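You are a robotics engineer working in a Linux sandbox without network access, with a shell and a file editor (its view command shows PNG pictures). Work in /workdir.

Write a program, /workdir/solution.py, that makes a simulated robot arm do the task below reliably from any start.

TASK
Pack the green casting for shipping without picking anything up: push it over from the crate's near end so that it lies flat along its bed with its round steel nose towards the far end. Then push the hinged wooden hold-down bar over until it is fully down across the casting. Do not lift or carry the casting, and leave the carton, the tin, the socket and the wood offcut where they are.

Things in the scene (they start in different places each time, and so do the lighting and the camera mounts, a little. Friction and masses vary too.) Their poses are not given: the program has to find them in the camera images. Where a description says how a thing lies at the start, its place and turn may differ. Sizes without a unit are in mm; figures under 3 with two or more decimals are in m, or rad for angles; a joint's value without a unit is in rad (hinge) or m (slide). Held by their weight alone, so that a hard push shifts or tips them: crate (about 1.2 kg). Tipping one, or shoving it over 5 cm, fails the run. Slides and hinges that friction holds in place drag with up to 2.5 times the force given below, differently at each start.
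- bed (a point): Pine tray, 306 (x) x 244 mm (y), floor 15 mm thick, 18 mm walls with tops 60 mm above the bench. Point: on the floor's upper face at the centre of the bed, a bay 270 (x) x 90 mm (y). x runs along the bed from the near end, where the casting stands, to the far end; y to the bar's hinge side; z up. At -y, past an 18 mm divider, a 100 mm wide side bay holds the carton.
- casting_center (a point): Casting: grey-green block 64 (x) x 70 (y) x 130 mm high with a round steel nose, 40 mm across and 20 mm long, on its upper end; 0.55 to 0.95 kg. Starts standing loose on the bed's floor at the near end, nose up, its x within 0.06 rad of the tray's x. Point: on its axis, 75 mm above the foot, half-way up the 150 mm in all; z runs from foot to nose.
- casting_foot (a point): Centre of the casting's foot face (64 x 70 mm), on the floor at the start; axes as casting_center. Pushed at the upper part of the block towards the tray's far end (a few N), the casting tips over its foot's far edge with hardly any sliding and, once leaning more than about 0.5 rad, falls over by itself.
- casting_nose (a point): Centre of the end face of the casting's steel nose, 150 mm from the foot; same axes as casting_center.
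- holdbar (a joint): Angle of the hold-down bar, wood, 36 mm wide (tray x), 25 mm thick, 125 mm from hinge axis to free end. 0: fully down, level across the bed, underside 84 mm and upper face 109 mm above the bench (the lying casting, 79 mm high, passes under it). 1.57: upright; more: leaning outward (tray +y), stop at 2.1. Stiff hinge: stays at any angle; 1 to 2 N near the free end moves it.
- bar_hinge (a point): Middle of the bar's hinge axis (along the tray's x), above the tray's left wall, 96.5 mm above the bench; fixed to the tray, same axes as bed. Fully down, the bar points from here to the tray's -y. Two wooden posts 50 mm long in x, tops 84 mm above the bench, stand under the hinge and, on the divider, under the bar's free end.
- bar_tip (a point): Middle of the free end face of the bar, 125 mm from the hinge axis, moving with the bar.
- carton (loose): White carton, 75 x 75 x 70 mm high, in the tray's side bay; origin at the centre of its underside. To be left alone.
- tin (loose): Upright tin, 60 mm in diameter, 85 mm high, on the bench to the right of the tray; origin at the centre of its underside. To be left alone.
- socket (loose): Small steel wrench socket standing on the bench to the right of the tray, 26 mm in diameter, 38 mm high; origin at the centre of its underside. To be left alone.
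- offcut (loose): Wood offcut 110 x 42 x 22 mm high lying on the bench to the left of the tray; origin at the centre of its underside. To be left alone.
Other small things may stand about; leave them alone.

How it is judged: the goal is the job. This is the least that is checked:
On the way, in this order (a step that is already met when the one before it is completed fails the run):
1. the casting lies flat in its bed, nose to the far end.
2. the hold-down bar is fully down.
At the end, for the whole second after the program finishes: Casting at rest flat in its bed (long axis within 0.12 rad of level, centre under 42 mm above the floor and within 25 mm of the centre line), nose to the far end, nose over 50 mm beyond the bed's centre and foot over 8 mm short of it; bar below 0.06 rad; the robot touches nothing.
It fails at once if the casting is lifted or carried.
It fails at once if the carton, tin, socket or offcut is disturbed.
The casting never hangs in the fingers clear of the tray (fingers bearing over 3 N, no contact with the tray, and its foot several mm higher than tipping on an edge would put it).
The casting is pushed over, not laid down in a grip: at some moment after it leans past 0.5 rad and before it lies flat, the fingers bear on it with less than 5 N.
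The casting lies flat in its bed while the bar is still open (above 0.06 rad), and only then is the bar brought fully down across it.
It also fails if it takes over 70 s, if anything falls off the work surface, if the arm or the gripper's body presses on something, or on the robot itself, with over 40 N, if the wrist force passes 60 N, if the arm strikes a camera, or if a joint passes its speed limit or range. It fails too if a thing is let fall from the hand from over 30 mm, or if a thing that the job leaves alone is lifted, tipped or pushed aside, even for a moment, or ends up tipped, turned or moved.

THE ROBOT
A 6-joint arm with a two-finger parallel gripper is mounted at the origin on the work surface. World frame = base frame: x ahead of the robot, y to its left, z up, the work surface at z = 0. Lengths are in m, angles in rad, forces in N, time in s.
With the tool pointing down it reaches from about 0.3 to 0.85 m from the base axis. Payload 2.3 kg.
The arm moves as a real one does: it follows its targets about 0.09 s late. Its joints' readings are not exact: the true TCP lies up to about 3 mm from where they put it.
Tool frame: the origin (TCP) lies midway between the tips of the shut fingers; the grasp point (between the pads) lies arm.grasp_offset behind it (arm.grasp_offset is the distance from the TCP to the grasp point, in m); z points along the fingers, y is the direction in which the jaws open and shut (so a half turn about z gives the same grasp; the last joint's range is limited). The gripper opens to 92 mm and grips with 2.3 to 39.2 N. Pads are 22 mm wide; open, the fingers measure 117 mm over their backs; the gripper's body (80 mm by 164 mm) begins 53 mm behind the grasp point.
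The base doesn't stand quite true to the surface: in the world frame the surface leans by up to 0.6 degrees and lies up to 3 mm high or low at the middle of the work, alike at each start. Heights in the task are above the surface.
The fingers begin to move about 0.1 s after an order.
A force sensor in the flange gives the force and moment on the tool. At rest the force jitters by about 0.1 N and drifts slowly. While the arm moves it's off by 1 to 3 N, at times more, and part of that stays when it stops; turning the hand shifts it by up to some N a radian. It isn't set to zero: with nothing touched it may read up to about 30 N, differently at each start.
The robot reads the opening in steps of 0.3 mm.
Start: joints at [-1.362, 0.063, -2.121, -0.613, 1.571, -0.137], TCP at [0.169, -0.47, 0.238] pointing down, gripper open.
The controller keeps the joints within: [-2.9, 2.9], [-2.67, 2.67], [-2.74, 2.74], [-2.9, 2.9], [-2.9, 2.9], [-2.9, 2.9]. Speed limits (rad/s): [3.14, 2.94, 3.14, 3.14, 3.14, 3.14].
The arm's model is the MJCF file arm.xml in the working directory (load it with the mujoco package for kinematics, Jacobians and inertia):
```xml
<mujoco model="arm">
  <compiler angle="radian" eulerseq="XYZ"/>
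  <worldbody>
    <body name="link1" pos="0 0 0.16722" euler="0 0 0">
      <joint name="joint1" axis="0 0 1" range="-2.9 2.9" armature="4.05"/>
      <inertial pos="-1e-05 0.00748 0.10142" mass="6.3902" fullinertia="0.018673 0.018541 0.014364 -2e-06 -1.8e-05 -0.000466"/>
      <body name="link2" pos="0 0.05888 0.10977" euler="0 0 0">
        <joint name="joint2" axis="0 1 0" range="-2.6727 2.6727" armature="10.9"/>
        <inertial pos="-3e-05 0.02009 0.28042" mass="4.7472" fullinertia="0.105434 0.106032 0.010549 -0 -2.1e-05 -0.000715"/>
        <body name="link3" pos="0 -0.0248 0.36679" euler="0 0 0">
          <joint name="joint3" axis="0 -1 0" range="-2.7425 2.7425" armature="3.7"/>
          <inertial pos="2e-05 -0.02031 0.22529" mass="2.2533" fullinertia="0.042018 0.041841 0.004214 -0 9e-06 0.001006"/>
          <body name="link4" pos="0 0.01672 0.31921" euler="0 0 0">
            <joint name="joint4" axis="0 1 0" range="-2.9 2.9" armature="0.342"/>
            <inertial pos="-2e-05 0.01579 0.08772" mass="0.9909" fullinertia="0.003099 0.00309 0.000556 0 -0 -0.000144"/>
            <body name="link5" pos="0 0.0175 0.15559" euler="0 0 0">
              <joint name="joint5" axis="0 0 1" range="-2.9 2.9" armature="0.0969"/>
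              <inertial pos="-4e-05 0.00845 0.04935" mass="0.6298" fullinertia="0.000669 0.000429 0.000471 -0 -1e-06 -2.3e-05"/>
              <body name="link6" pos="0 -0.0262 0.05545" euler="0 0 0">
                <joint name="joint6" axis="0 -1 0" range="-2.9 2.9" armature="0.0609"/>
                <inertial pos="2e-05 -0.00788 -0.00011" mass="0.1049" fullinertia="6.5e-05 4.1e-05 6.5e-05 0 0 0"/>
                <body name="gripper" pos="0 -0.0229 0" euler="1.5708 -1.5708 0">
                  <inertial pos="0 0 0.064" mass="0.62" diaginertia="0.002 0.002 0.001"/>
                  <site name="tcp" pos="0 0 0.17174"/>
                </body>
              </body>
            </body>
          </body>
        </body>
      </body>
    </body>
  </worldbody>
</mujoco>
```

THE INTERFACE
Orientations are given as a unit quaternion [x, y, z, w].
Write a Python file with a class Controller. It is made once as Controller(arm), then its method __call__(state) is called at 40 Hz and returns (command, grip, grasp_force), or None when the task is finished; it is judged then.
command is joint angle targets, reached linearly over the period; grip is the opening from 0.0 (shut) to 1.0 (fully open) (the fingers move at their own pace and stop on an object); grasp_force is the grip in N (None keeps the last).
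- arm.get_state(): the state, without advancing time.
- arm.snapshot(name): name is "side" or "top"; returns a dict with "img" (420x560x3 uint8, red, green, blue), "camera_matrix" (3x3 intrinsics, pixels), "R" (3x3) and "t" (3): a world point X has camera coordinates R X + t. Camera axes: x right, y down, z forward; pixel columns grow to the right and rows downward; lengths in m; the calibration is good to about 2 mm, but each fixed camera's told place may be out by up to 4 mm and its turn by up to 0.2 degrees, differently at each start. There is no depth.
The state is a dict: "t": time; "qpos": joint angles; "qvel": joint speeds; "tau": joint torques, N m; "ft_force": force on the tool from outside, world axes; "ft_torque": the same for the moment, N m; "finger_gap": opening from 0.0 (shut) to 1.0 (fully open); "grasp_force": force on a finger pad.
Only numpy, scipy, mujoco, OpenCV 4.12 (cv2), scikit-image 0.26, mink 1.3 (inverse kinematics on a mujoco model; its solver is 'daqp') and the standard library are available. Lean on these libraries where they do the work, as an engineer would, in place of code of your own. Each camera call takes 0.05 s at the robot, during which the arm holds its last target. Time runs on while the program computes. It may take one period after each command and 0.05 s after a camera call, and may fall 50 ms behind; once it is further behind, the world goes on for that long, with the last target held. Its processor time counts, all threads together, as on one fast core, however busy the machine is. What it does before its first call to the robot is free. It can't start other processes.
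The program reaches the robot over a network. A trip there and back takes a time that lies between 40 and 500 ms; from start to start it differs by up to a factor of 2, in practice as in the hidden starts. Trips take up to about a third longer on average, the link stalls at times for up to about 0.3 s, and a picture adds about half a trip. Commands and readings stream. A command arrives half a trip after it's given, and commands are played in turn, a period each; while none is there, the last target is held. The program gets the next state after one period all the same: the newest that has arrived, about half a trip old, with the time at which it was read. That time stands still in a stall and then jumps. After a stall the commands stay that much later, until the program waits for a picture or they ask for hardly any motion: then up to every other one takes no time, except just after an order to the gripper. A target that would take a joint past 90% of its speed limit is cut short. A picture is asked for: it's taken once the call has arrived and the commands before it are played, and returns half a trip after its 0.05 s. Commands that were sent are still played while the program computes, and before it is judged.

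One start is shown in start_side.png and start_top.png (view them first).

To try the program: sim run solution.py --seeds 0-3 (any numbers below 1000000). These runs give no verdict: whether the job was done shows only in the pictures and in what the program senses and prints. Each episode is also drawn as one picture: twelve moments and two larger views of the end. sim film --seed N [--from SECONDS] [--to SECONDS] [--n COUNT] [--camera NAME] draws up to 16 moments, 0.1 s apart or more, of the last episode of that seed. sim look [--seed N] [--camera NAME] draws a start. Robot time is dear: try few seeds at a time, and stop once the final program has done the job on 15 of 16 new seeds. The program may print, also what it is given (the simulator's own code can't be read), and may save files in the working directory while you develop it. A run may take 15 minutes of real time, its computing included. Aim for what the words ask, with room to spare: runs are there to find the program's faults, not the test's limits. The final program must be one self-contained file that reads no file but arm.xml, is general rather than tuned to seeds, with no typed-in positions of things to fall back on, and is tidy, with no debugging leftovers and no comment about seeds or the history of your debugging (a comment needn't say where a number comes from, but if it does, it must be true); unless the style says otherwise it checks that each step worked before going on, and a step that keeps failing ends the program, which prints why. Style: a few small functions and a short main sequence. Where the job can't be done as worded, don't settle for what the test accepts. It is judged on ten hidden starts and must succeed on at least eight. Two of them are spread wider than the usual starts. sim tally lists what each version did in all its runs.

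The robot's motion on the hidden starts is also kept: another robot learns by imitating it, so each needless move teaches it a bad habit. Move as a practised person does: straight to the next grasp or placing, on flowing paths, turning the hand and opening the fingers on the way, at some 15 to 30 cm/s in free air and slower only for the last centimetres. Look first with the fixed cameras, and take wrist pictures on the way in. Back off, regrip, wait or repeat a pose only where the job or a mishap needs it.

View /workdir/start_side.png

View /workdir/start_top.png

```bash
cd /workdir; ls -la; sim --help; sim run --help; sim look --help; sim film --help; nproc
```

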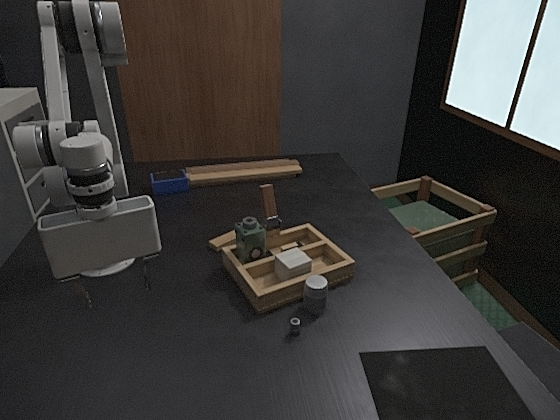

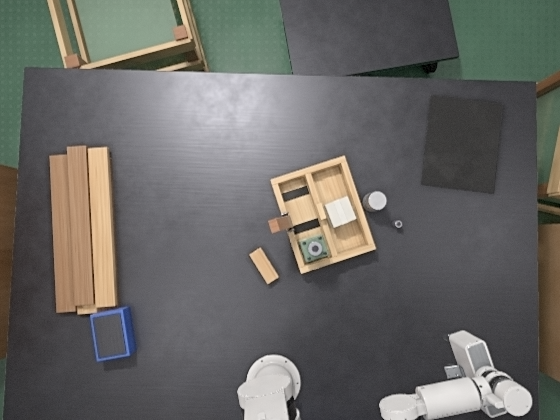

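```text
total 668
drwxr-xr-x  3 agent agent   4096 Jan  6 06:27 .
drwxr-xr-x 23 root  root    4096 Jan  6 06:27 ..
-rw-r--r--  1 agent agent   2093 Jan  1  1970 arm.xml
drwxr-xr-x  2 agent agent   4096 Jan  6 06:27 pics
-rw-r--r--  1 agent agent 361528 Jan  1  1970 start_side.png
-rw-r--r--  1 agent agent 301245 Jan  1  1970 start_top.png
usage: sim [-h] {run,look,film,tally} ...

positional arguments:
  {run,look,film,tally}

options:
  -h, --help            show this help message and exit
usage: sim run [-h] [--seeds SEEDS] [--film] program

positional arguments:
  program

options:
  -h, --help     show this help message and exit
  --seeds SEEDS
  --film
usage: sim look [-h] [--seed SEED] [--camera CAMERA]

options:
  -h, --help       show this help message and exit
  --seed SEED
  --camera CAMERA
usage: sim film [-h] [--seed SEED] [--from START] [--to STOP] [--n N]
                [--camera CAMERA]

options:
  -h, --help       show this help message and exit
  --seed SEED
  --from START
  --to STOP
  --n N
  --camera CAMERA
4
```

```bash
cd /workdir; for s in 0 1 2; do sim look --seed $s; done; ls pics; sim tally; python -c "
import cv2
for n,(x,y) in dict(side=(190,170),top=(240,140)).items():
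    i=cv2.imread(f'start_{n}.png')[y:y+180,x:x+180]; cv2.imwrite(f'/tmp/{n}.png',cv2.resize(i,None,fx=5,fy=5,interpolation=cv2.INTER_CUBIC))"
```

View /tmp/side.png

View /tmp/top.png

```text
picture: /workdir/pics/look_1.png
picture: /workdir/pics/look_2.png
picture: /workdir/pics/look_3.png
look_1.png
look_2.png
look_3.png
no runs yet
```

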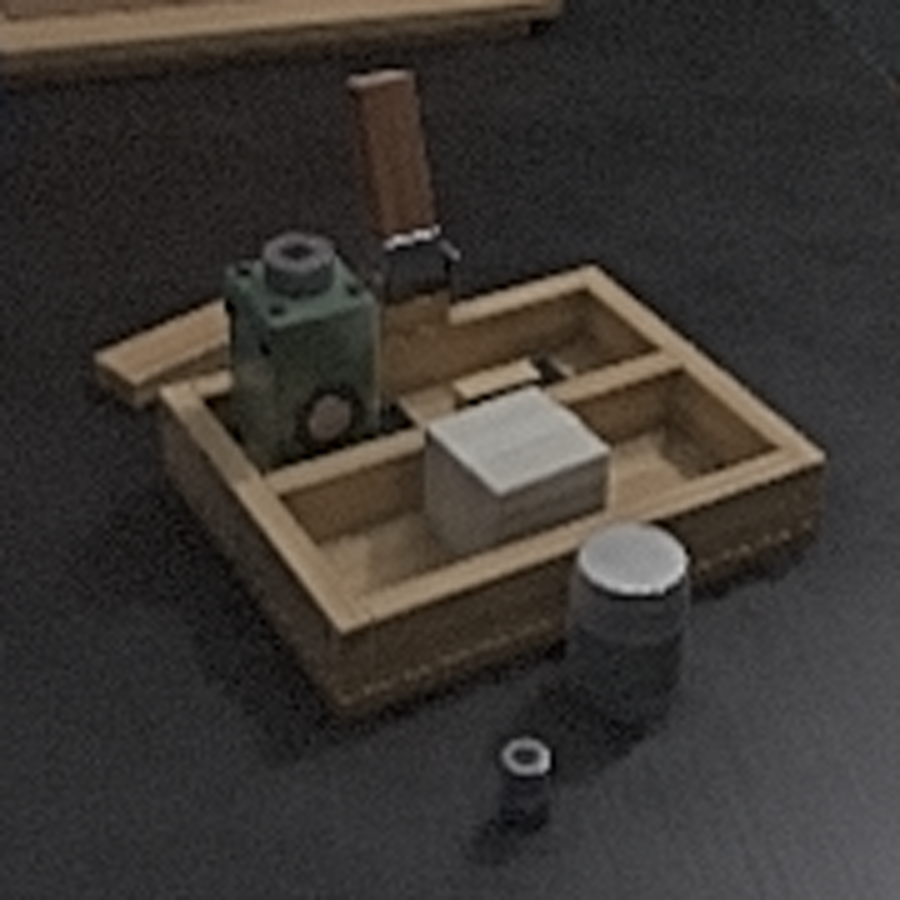

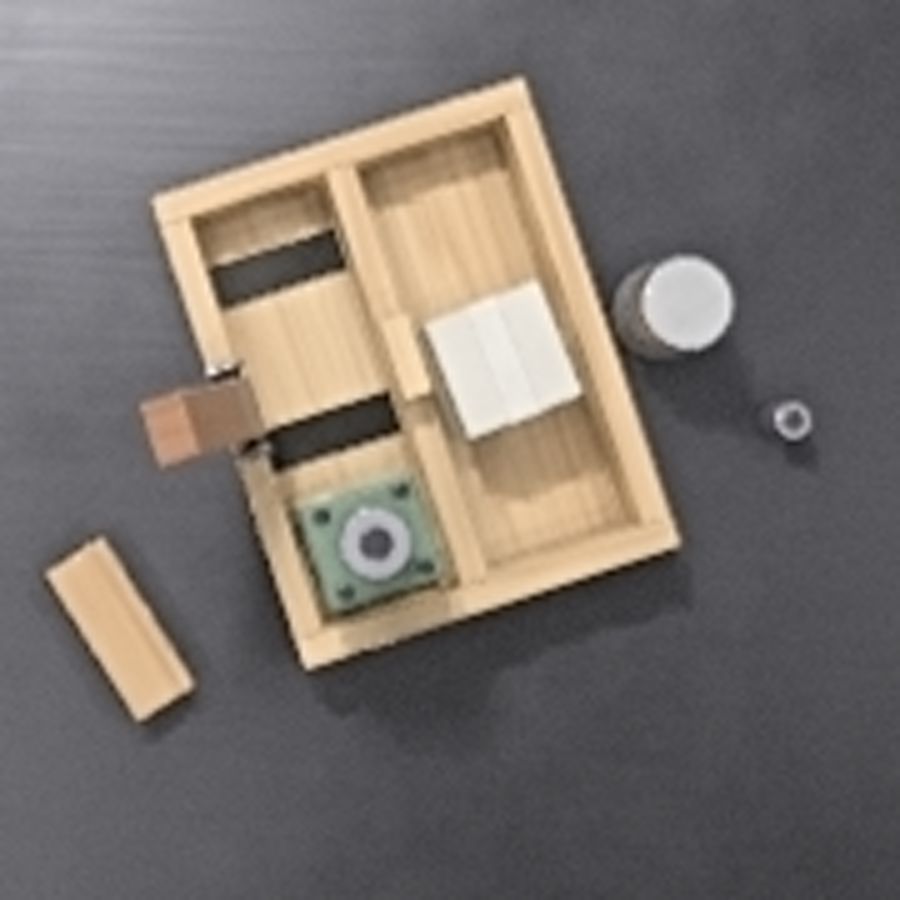

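View /workdir/pics/look_1.png

View /workdir/pics/look_2.png

View /workdir/pics/look_3.png

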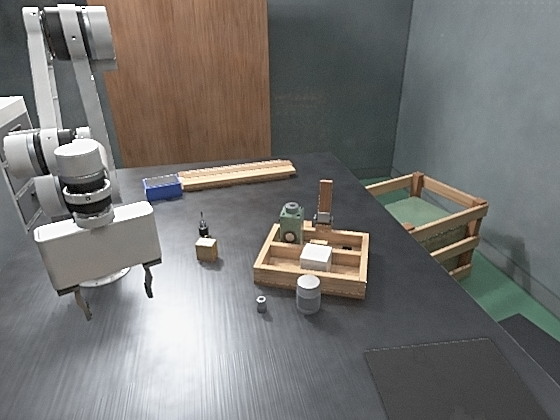

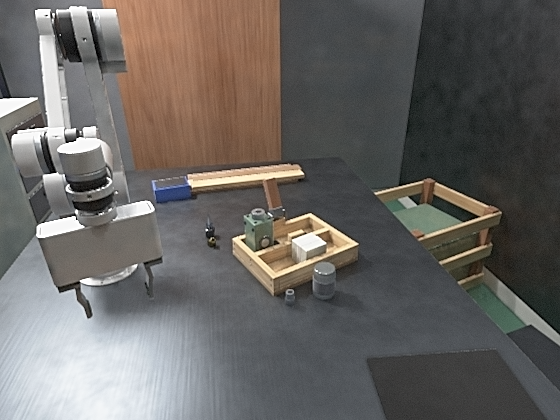

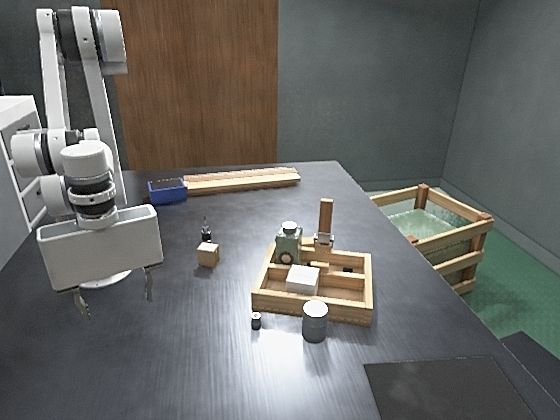

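```bash
cd /workdir; mkdir -p data; cat > snap.py <<'E'
import pickle, glob, time
class Controller:
    def __init__(s, arm):
        s.arm=arm
    def __call__(s, st):
        a=s.arm
        d={}
        for n in('top','side'):
            d[n]=a.snapshot(n); print(a.get_state()['t'])
        k=len(glob.glob('/workdir/data/s_*.pkl'))
        import os
        pickle.dump(d,open(f'/workdir/data/s_{time.time_ns()}_{os.getpid()}.pkl','wb'))
        print(a.grasp_offset, st, [x for x in dir(a) if x[0]!='_'])
        return None
E
sim run snap.py --seeds 0-11 2>&1 | cut -c1-700| head -60; ls data
```

```text
seed 0: ran (1.75 s)
  peaks (forces smoothed over 0.04 s; joint_speed as a share of its limit): {'wrist_N': 0.01, 'joint_speed': 0.0}
  printed:
    0.1583
    0.3917
    0.0115 {'t': 0.0, 'qpos': array([-1.36201939,  0.06390775, -2.12076192, -0.61255729,  1.57079979,
           -0.13704162]), 'qvel': array([ 5.78726859e-04, -1.83175792e-04, -1.28147163e-03,  6.08860383e-07,
           -8.20523718e-04,  1.59904913e-04]), 'tau': array([ 1.11138718e-01, -1.54774601e+01,  1.57783072e+01, -3.71976173e+00,
           -4.02715731e-03,  9.30163692e-03]), 'ft_force': array([  8.94063529,  17.24669589, -28.89222038]), 'ft_torque': array([ 0.56991267, -0.03050712,  0.15905597]), 'grasp_force': 0.0, 'finger_gap': 1.000217817468961} ['MotionError', 'get_state', 'grasp_offset', 'snapshot']
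seed 1: ran (1.71 s)
  peaks (forces smoothed over 0.04 s; joint_speed as a share of its limit): {'wrist_N': 0.01, 'joint_speed': 0.0}
  printed:
    0.1583
    0.3583
    0.0115 {'t': 0.0, 'qpos': array([-1.36200007,  0.06392546, -2.12078886, -0.61257653,  1.57080525,
           -0.13699051]), 'qvel': array([-0.00025607,  0.0004053 , -0.00110342,  0.00045278,  0.00150244,
            0.00121322]), 'tau': array([  0.11613435, -15.50766865,  15.78970899,  -3.71634058,
             0.02142948,   0.02153957]), 'ft_force': array([  2.58566724, -16.39700659,  -7.44904176]), 'ft_torque': array([ 0.04840211, -0.00092964,  0.03172717]), 'grasp_force': 0.0, 'finger_gap': 1.000217817468961} ['MotionError', 'get_state', 'grasp_offset', 'snapshot']
seed 2: ran (1.72 s)
  peaks (forces smoothed over 0.04 s; joint_speed as a share of its limit): {'wrist_N': 0.01, 'joint_speed': 0.0}
  printed:
    0.1583
    0.375
    0.0115 {'t': 0.0, 'qpos': array([-1.36197406,  0.06392612, -2.12077644, -0.6125591 ,  1.57078423,
           -0.13697501]), 'qvel': array([-0.00040661, -0.00034841,  0.00069509,  0.00093858,  0.00091751,
           -0.00072774]), 'tau': array([ 1.11221476e-01, -1.55279752e+01,  1.57774069e+01, -3.72022098e+00,
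           -1.93682574e-03, -1.65073940e-02]), 'ft_force': array([ -0.66790678,  -6.2850905 , -24.78260763]), 'ft_torque': array([ 0.14333478, -0.37191918,  0.09171498]), 'grasp_force': 0.0, 'finger_gap': 1.000217817468961} ['MotionError', 'get_state', 'grasp_offset', 'snapshot']
seed 3: ran (1.9 s)
  peaks (forces smoothed over 0.04 s; joint_speed as a share of its limit): {'wrist_N': 0.01, 'joint_speed': 0.0}
  printed:
    0.2083
    0.5167
    0.0115 {'t': 0.0, 'qpos': array([-1.3619928 ,  0.06392264, -2.12079574, -0.61256129,  1.57083125,
           -0.13700069]), 'qvel': array([-6.05409867e-04,  7.95649602e-04,  5.95397659e-05,  1.17888077e-03,
           -5.24344248e-05, -4.44252181e-04]), 'tau': array([ 9.19403619e-02, -1.55620922e+01,  1.57722170e+01, -3.69437585e+00,
            8.93403815e-03, -3.21676046e-03]), 'ft_force': array([ 8.12692428, -0.04615774,  0.73262226]), 'ft_torque': array([-0.01335344, -0.1036713 ,  0.07156306]), 'grasp_force': 0.0, 'finger_gap': 1.000217817468961} ['MotionError', 'get_state', 'grasp_offset', 'snapshot']
seed 4: ran (1.77 s)
  peaks (forces smoothed over 0.04 s; joint_speed as a share of its limit): {'wrist_N': 0.01, 'joint_speed': 0.0}
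  printed:
    0.175
    0.4083
    0.0115 {'t': 0.0, 'qpos': array([-1.36199552,  0.06392627, -2.12078189, -0.6125458 ,  1.57080928,
           -0.13700201]), 'qvel': array([-1.56869459e-04,  4.78352788e-04, -4.15936529e-04, -3.58204556e-05,
           -3.71128913e-04,  4.47059768e-04]), 'tau': array([ 1.07203926e-01, -1.55458493e+01,  1.57721139e+01, -3.71108542e+00,
           -2.25390102e-02, -1.25194444e-02]), 'ft_force': array([-20.21079653,  -1.67812746,  -6.12051129]), 'ft_torque': array([-0.09001196,  0.55333642,  0.15938453]), 'grasp_force': 0.0, 'finger_gap': 1.000217817468961} ['MotionError', 'get_state', 'grasp_offset', 'snapshot']
seed 5: ran (1.77 s)
  peaks (forces smoothed over 0.04 s; joint_speed as a share of its limit): {'wrist_N': 0.01, 'joint_speed': 0.0}
  printed:
    0.175
    0.4
    0.0115 {'t': 0.0, 'qpos': array([-1.36199135,  0.06390579, -2.12078692, -0.61259076,  1.57081295,
           -0.13702629]), 'qvel': array([ 0.00030309,  0.00146652, -0.0006611 , -0.00057442,  0.0005581 ,
            0.00014092]), 'tau': array([ 1.09482607e-01, -1.55880712e+01,  1.57490398e+01, -3.70046752e+00,
           -2.87219946e-02,  1.08119734e-02]), 'ft_force': array([  3.97272866, -20.29506689,  -3.95886188]), 'ft_torque': array([-1.38890074, -0.15550719, -0.60551417]), 'grasp_force': 0.0, 'finger_gap': 1.000217817468961} ['MotionError', 'get_state', 'grasp_offset', 'snapshot']
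seed 6: ran (1.7 s)
  peaks (forces smoothed over 0.04 s; joint_speed as a share of its limit): {'wrist_N': 0.01, 'joint_speed': 0.0}
  printed:
    0.15
    0.35
    0.0115 {'t': 0.0, 'qpos': array([-1.36202113,  0.06390261, -2.12078762, -0.61256958,  1.5707778 ,
s_1799216894622346904_1095.pkl
s_1799216895301175508_1094.pkl
s_1799216895664728878_1096.pkl
s_1799216896482159793_1098.pkl
s_1799216899777408522_1387.pkl
s_1799216900715994562_1433.pkl
s_1799216900816314149_1436.pkl
s_1799216901664920014_1439.pkl
s_1799216904163023956_1719.pkl
s_1799216904652361834_1769.pkl
s_1799216905386962402_1772.pkl
s_1799216906148083875_1775.pkl
```

```bash
cd /workdir; cat > /tmp/m.py <<'E'
import pickle,glob,cv2,numpy as np
np.set_printoptions(precision=3,suppress=True)
D=[pickle.load(open(f,'rb')) for f in sorted(glob.glob('data/s_*'))]
for n in('top','side'):
    for d in D[:3]: c=d[n]; print(n,c['camera_matrix'],-c['R'].T@c['t'],c['R'])
    x,y=(190,90) if n=='top' else (180,160)
    T=[cv2.resize(d[n]['img'][y:y+220,x:x+220,::-1],None,fx=2,fy=2,interpolation=cv2.INTER_CUBIC) for d in D]
    cv2.imwrite(f'/tmp/{n}.png',np.vstack([np.hstack(T[i:i+4]) for i in(0,4,8)]))
E
python /tmp/m.py; ls pics
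```

View /tmp/top.png

View /tmp/side.png

```text
top [[395.864   0.    284.648]
 [  0.    395.864 209.189]
 [  0.      0.      1.   ]] [ 0.487 -0.012  1.282] [[ 0.014 -1.     0.026]
 [-0.998 -0.016 -0.063]
 [ 0.063 -0.025 -0.998]]
top [[395.864   0.    284.648]
 [  0.    395.864 209.189]
 [  0.      0.      1.   ]] [ 0.485 -0.032  1.298] [[ 0.013 -1.    -0.001]
 [-0.998 -0.012 -0.061]
 [ 0.061  0.001 -0.998]]
top [[395.864   0.    284.648]
 [  0.    395.864 209.189]
 [  0.      0.      1.   ]] [ 0.483 -0.04   1.281] [[ 0.002 -1.    -0.03 ]
 [-0.998 -0.001 -0.055]
 [ 0.055  0.03  -0.998]]
side [[382.776   0.    285.226]
 [  0.    382.776 209.96 ]
 [  0.      0.      1.   ]] [ 0.366 -1.033  0.685] [[ 0.984 -0.179 -0.012]
 [-0.093 -0.449 -0.889]
 [ 0.154  0.875 -0.459]]
side [[382.776   0.    285.226]
 [  0.    382.776 209.96 ]
 [  0.      0.      1.   ]] [ 0.349 -1.031  0.689] [[ 0.977 -0.215 -0.018]
 [-0.116 -0.456 -0.882]
 [ 0.181  0.863 -0.471]]
side [[382.776   0.    285.226]
 [  0.    382.776 209.96 ]
 [  0.      0.      1.   ]] [ 0.35  -1.023  0.693] [[ 0.981 -0.192  0.016]
 [-0.073 -0.448 -0.891]
 [ 0.178  0.873 -0.453]]
look_1.png
look_2.png
look_3.png
```

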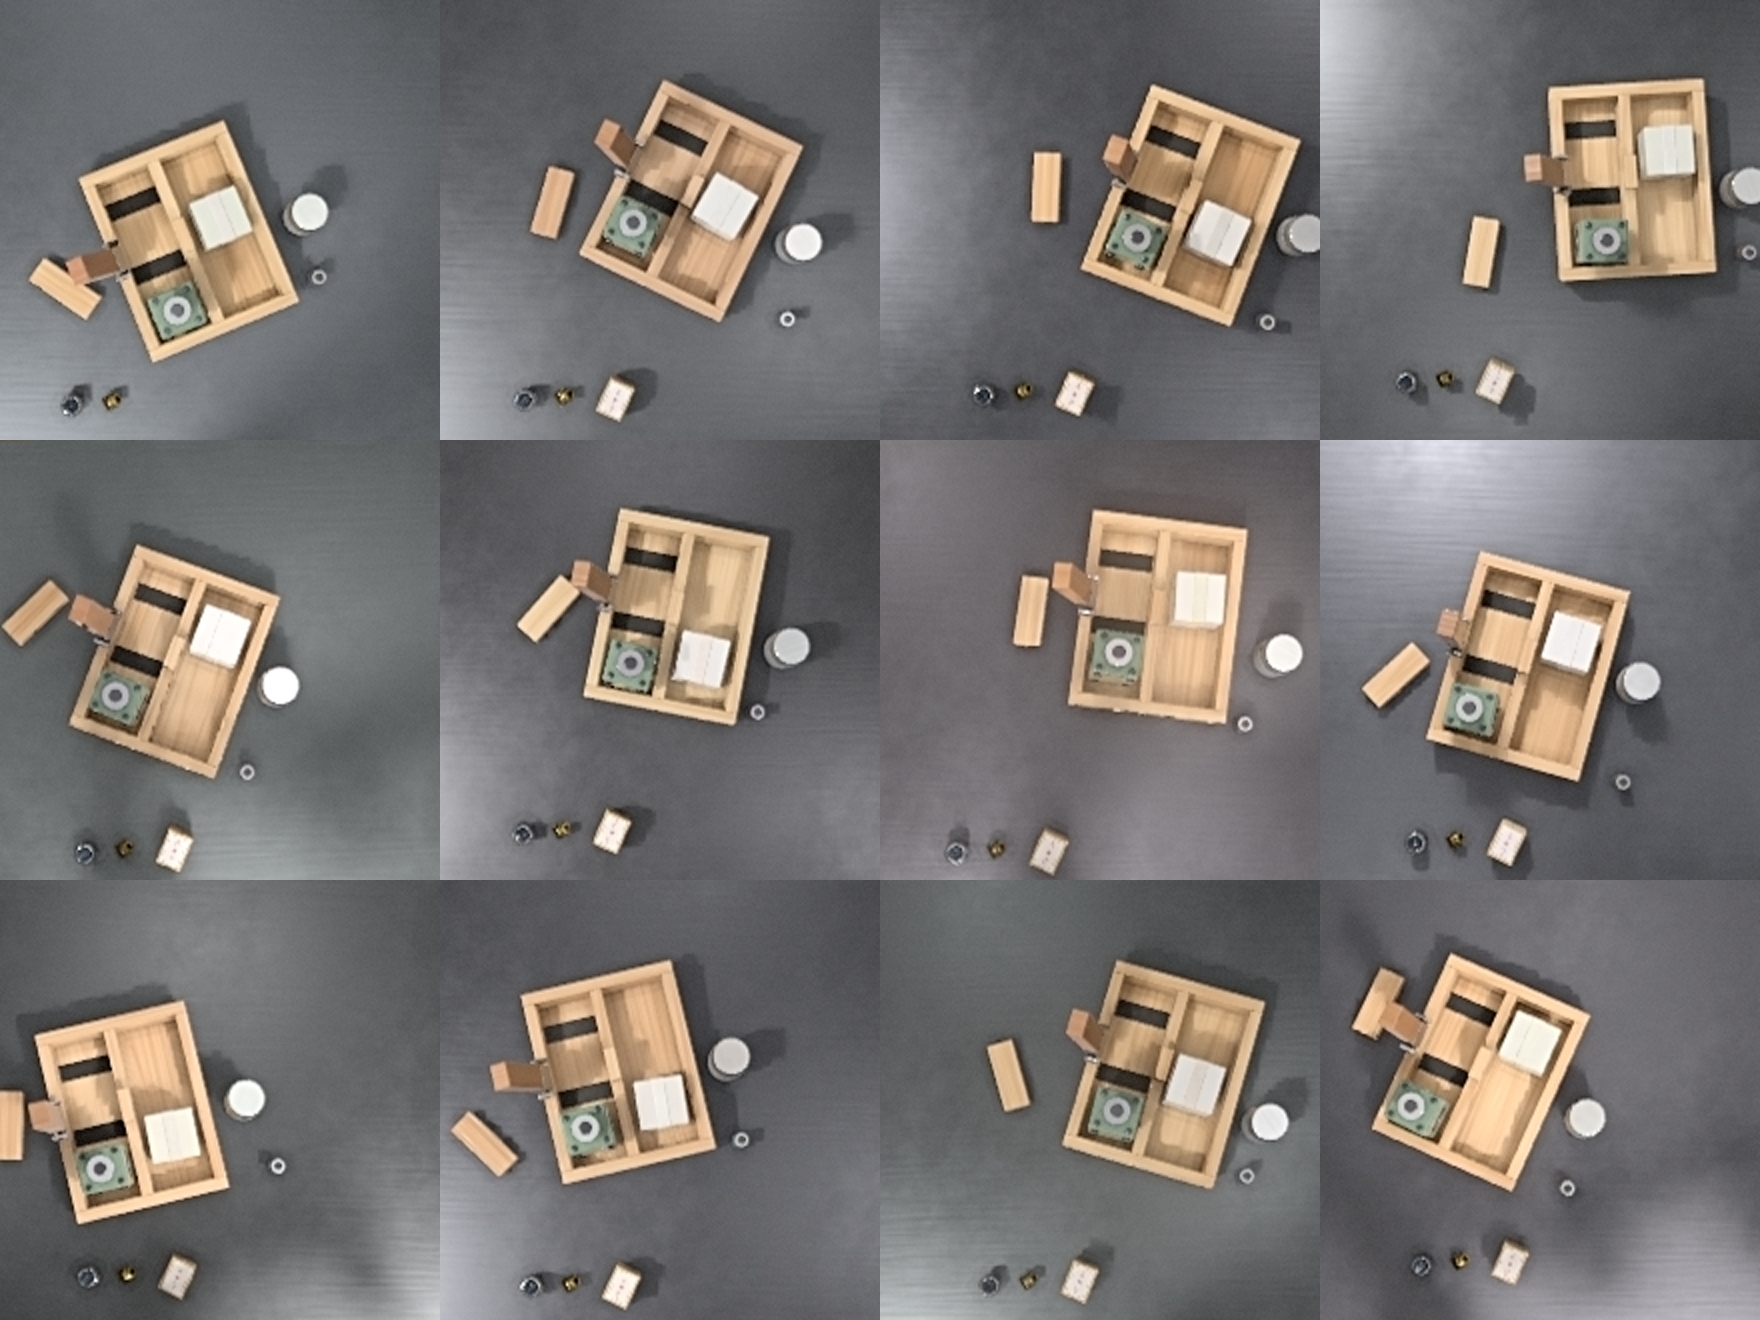

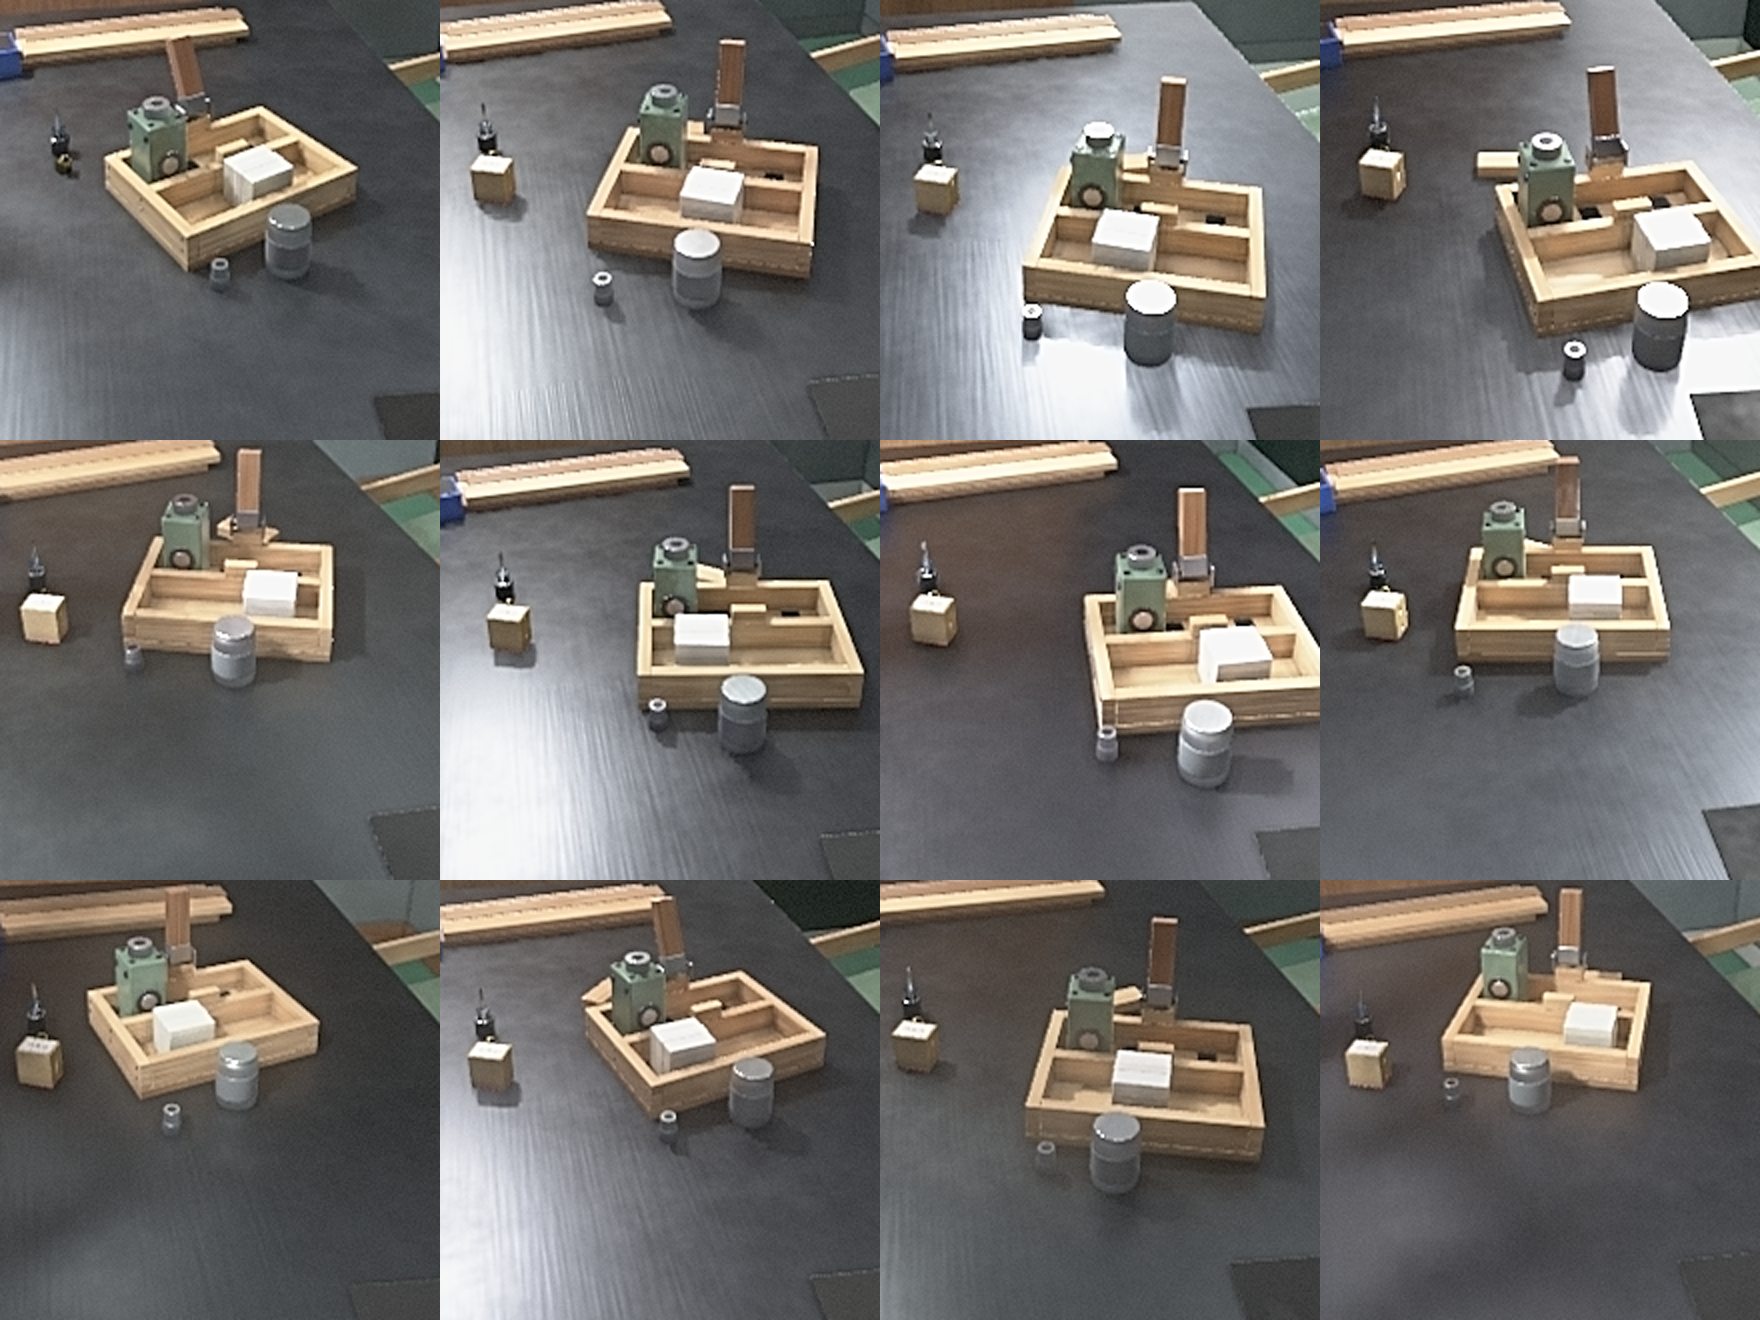

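```bash
cd /workdir; cat > /tmp/f.py <<'E'
import pickle,glob,cv2,numpy as np
D=[pickle.load(open(f,'rb')) for f in sorted(glob.glob('data/s_*'))]
def feats(img):
    r,g,b=cv2.GaussianBlur(img.astype(np.float32),(0,0),0.7).transpose(2,0,1)
    s=r+g+b+30
    return [np.clip((r-b)/s/0.15,0,1),np.clip((g-np.maximum(r,b))/s/0.04,0,1),np.clip(((r-g)/s)/0.12,0,1), np.clip(((r-g)-(g-b))/s/0.1+0.5,0,1)]
rows=[]
for n in('top','side'):
  x,y=(190,90) if n=='top' else (180,160)
  F=[feats(D[i][n]['img']) for i in (0,2,5,6,7,11)]
  for k in range(4):
    rows.append(np.hstack([f[k][y:y+200,x:x+220] for f in F]))
cv2.imwrite('/tmp/f.png',np.vstack(rows)*255)
import mujoco
m=mujoco.MjModel.from_xml_path('arm.xml');d=mujoco.MjData(m);d.qpos[:]=[-1.362, 0.063, -2.121, -0.613, 1.571, -0.137];mujoco.mj_kinematics(m,d);print(d.site_xpos,d.site_xmat.reshape(3,3))
E
python /tmp/f.py
```

View /tmp/f.png

```text
[[ 0.1694951  -0.47021934  0.23846708]] [[ 3.38942512e-01 -9.40807073e-01  1.60487534e-04]
 [-9.40807070e-01 -3.38942470e-01  2.42712546e-04]
 [-1.73949639e-04 -2.33253407e-04 -9.99999958e-01]]
[ WARN:0@0.345] global loadsave.cpp:1063 imwrite_ Unsupported depth image for selected encoder is fallbacked to CV_8U.
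```

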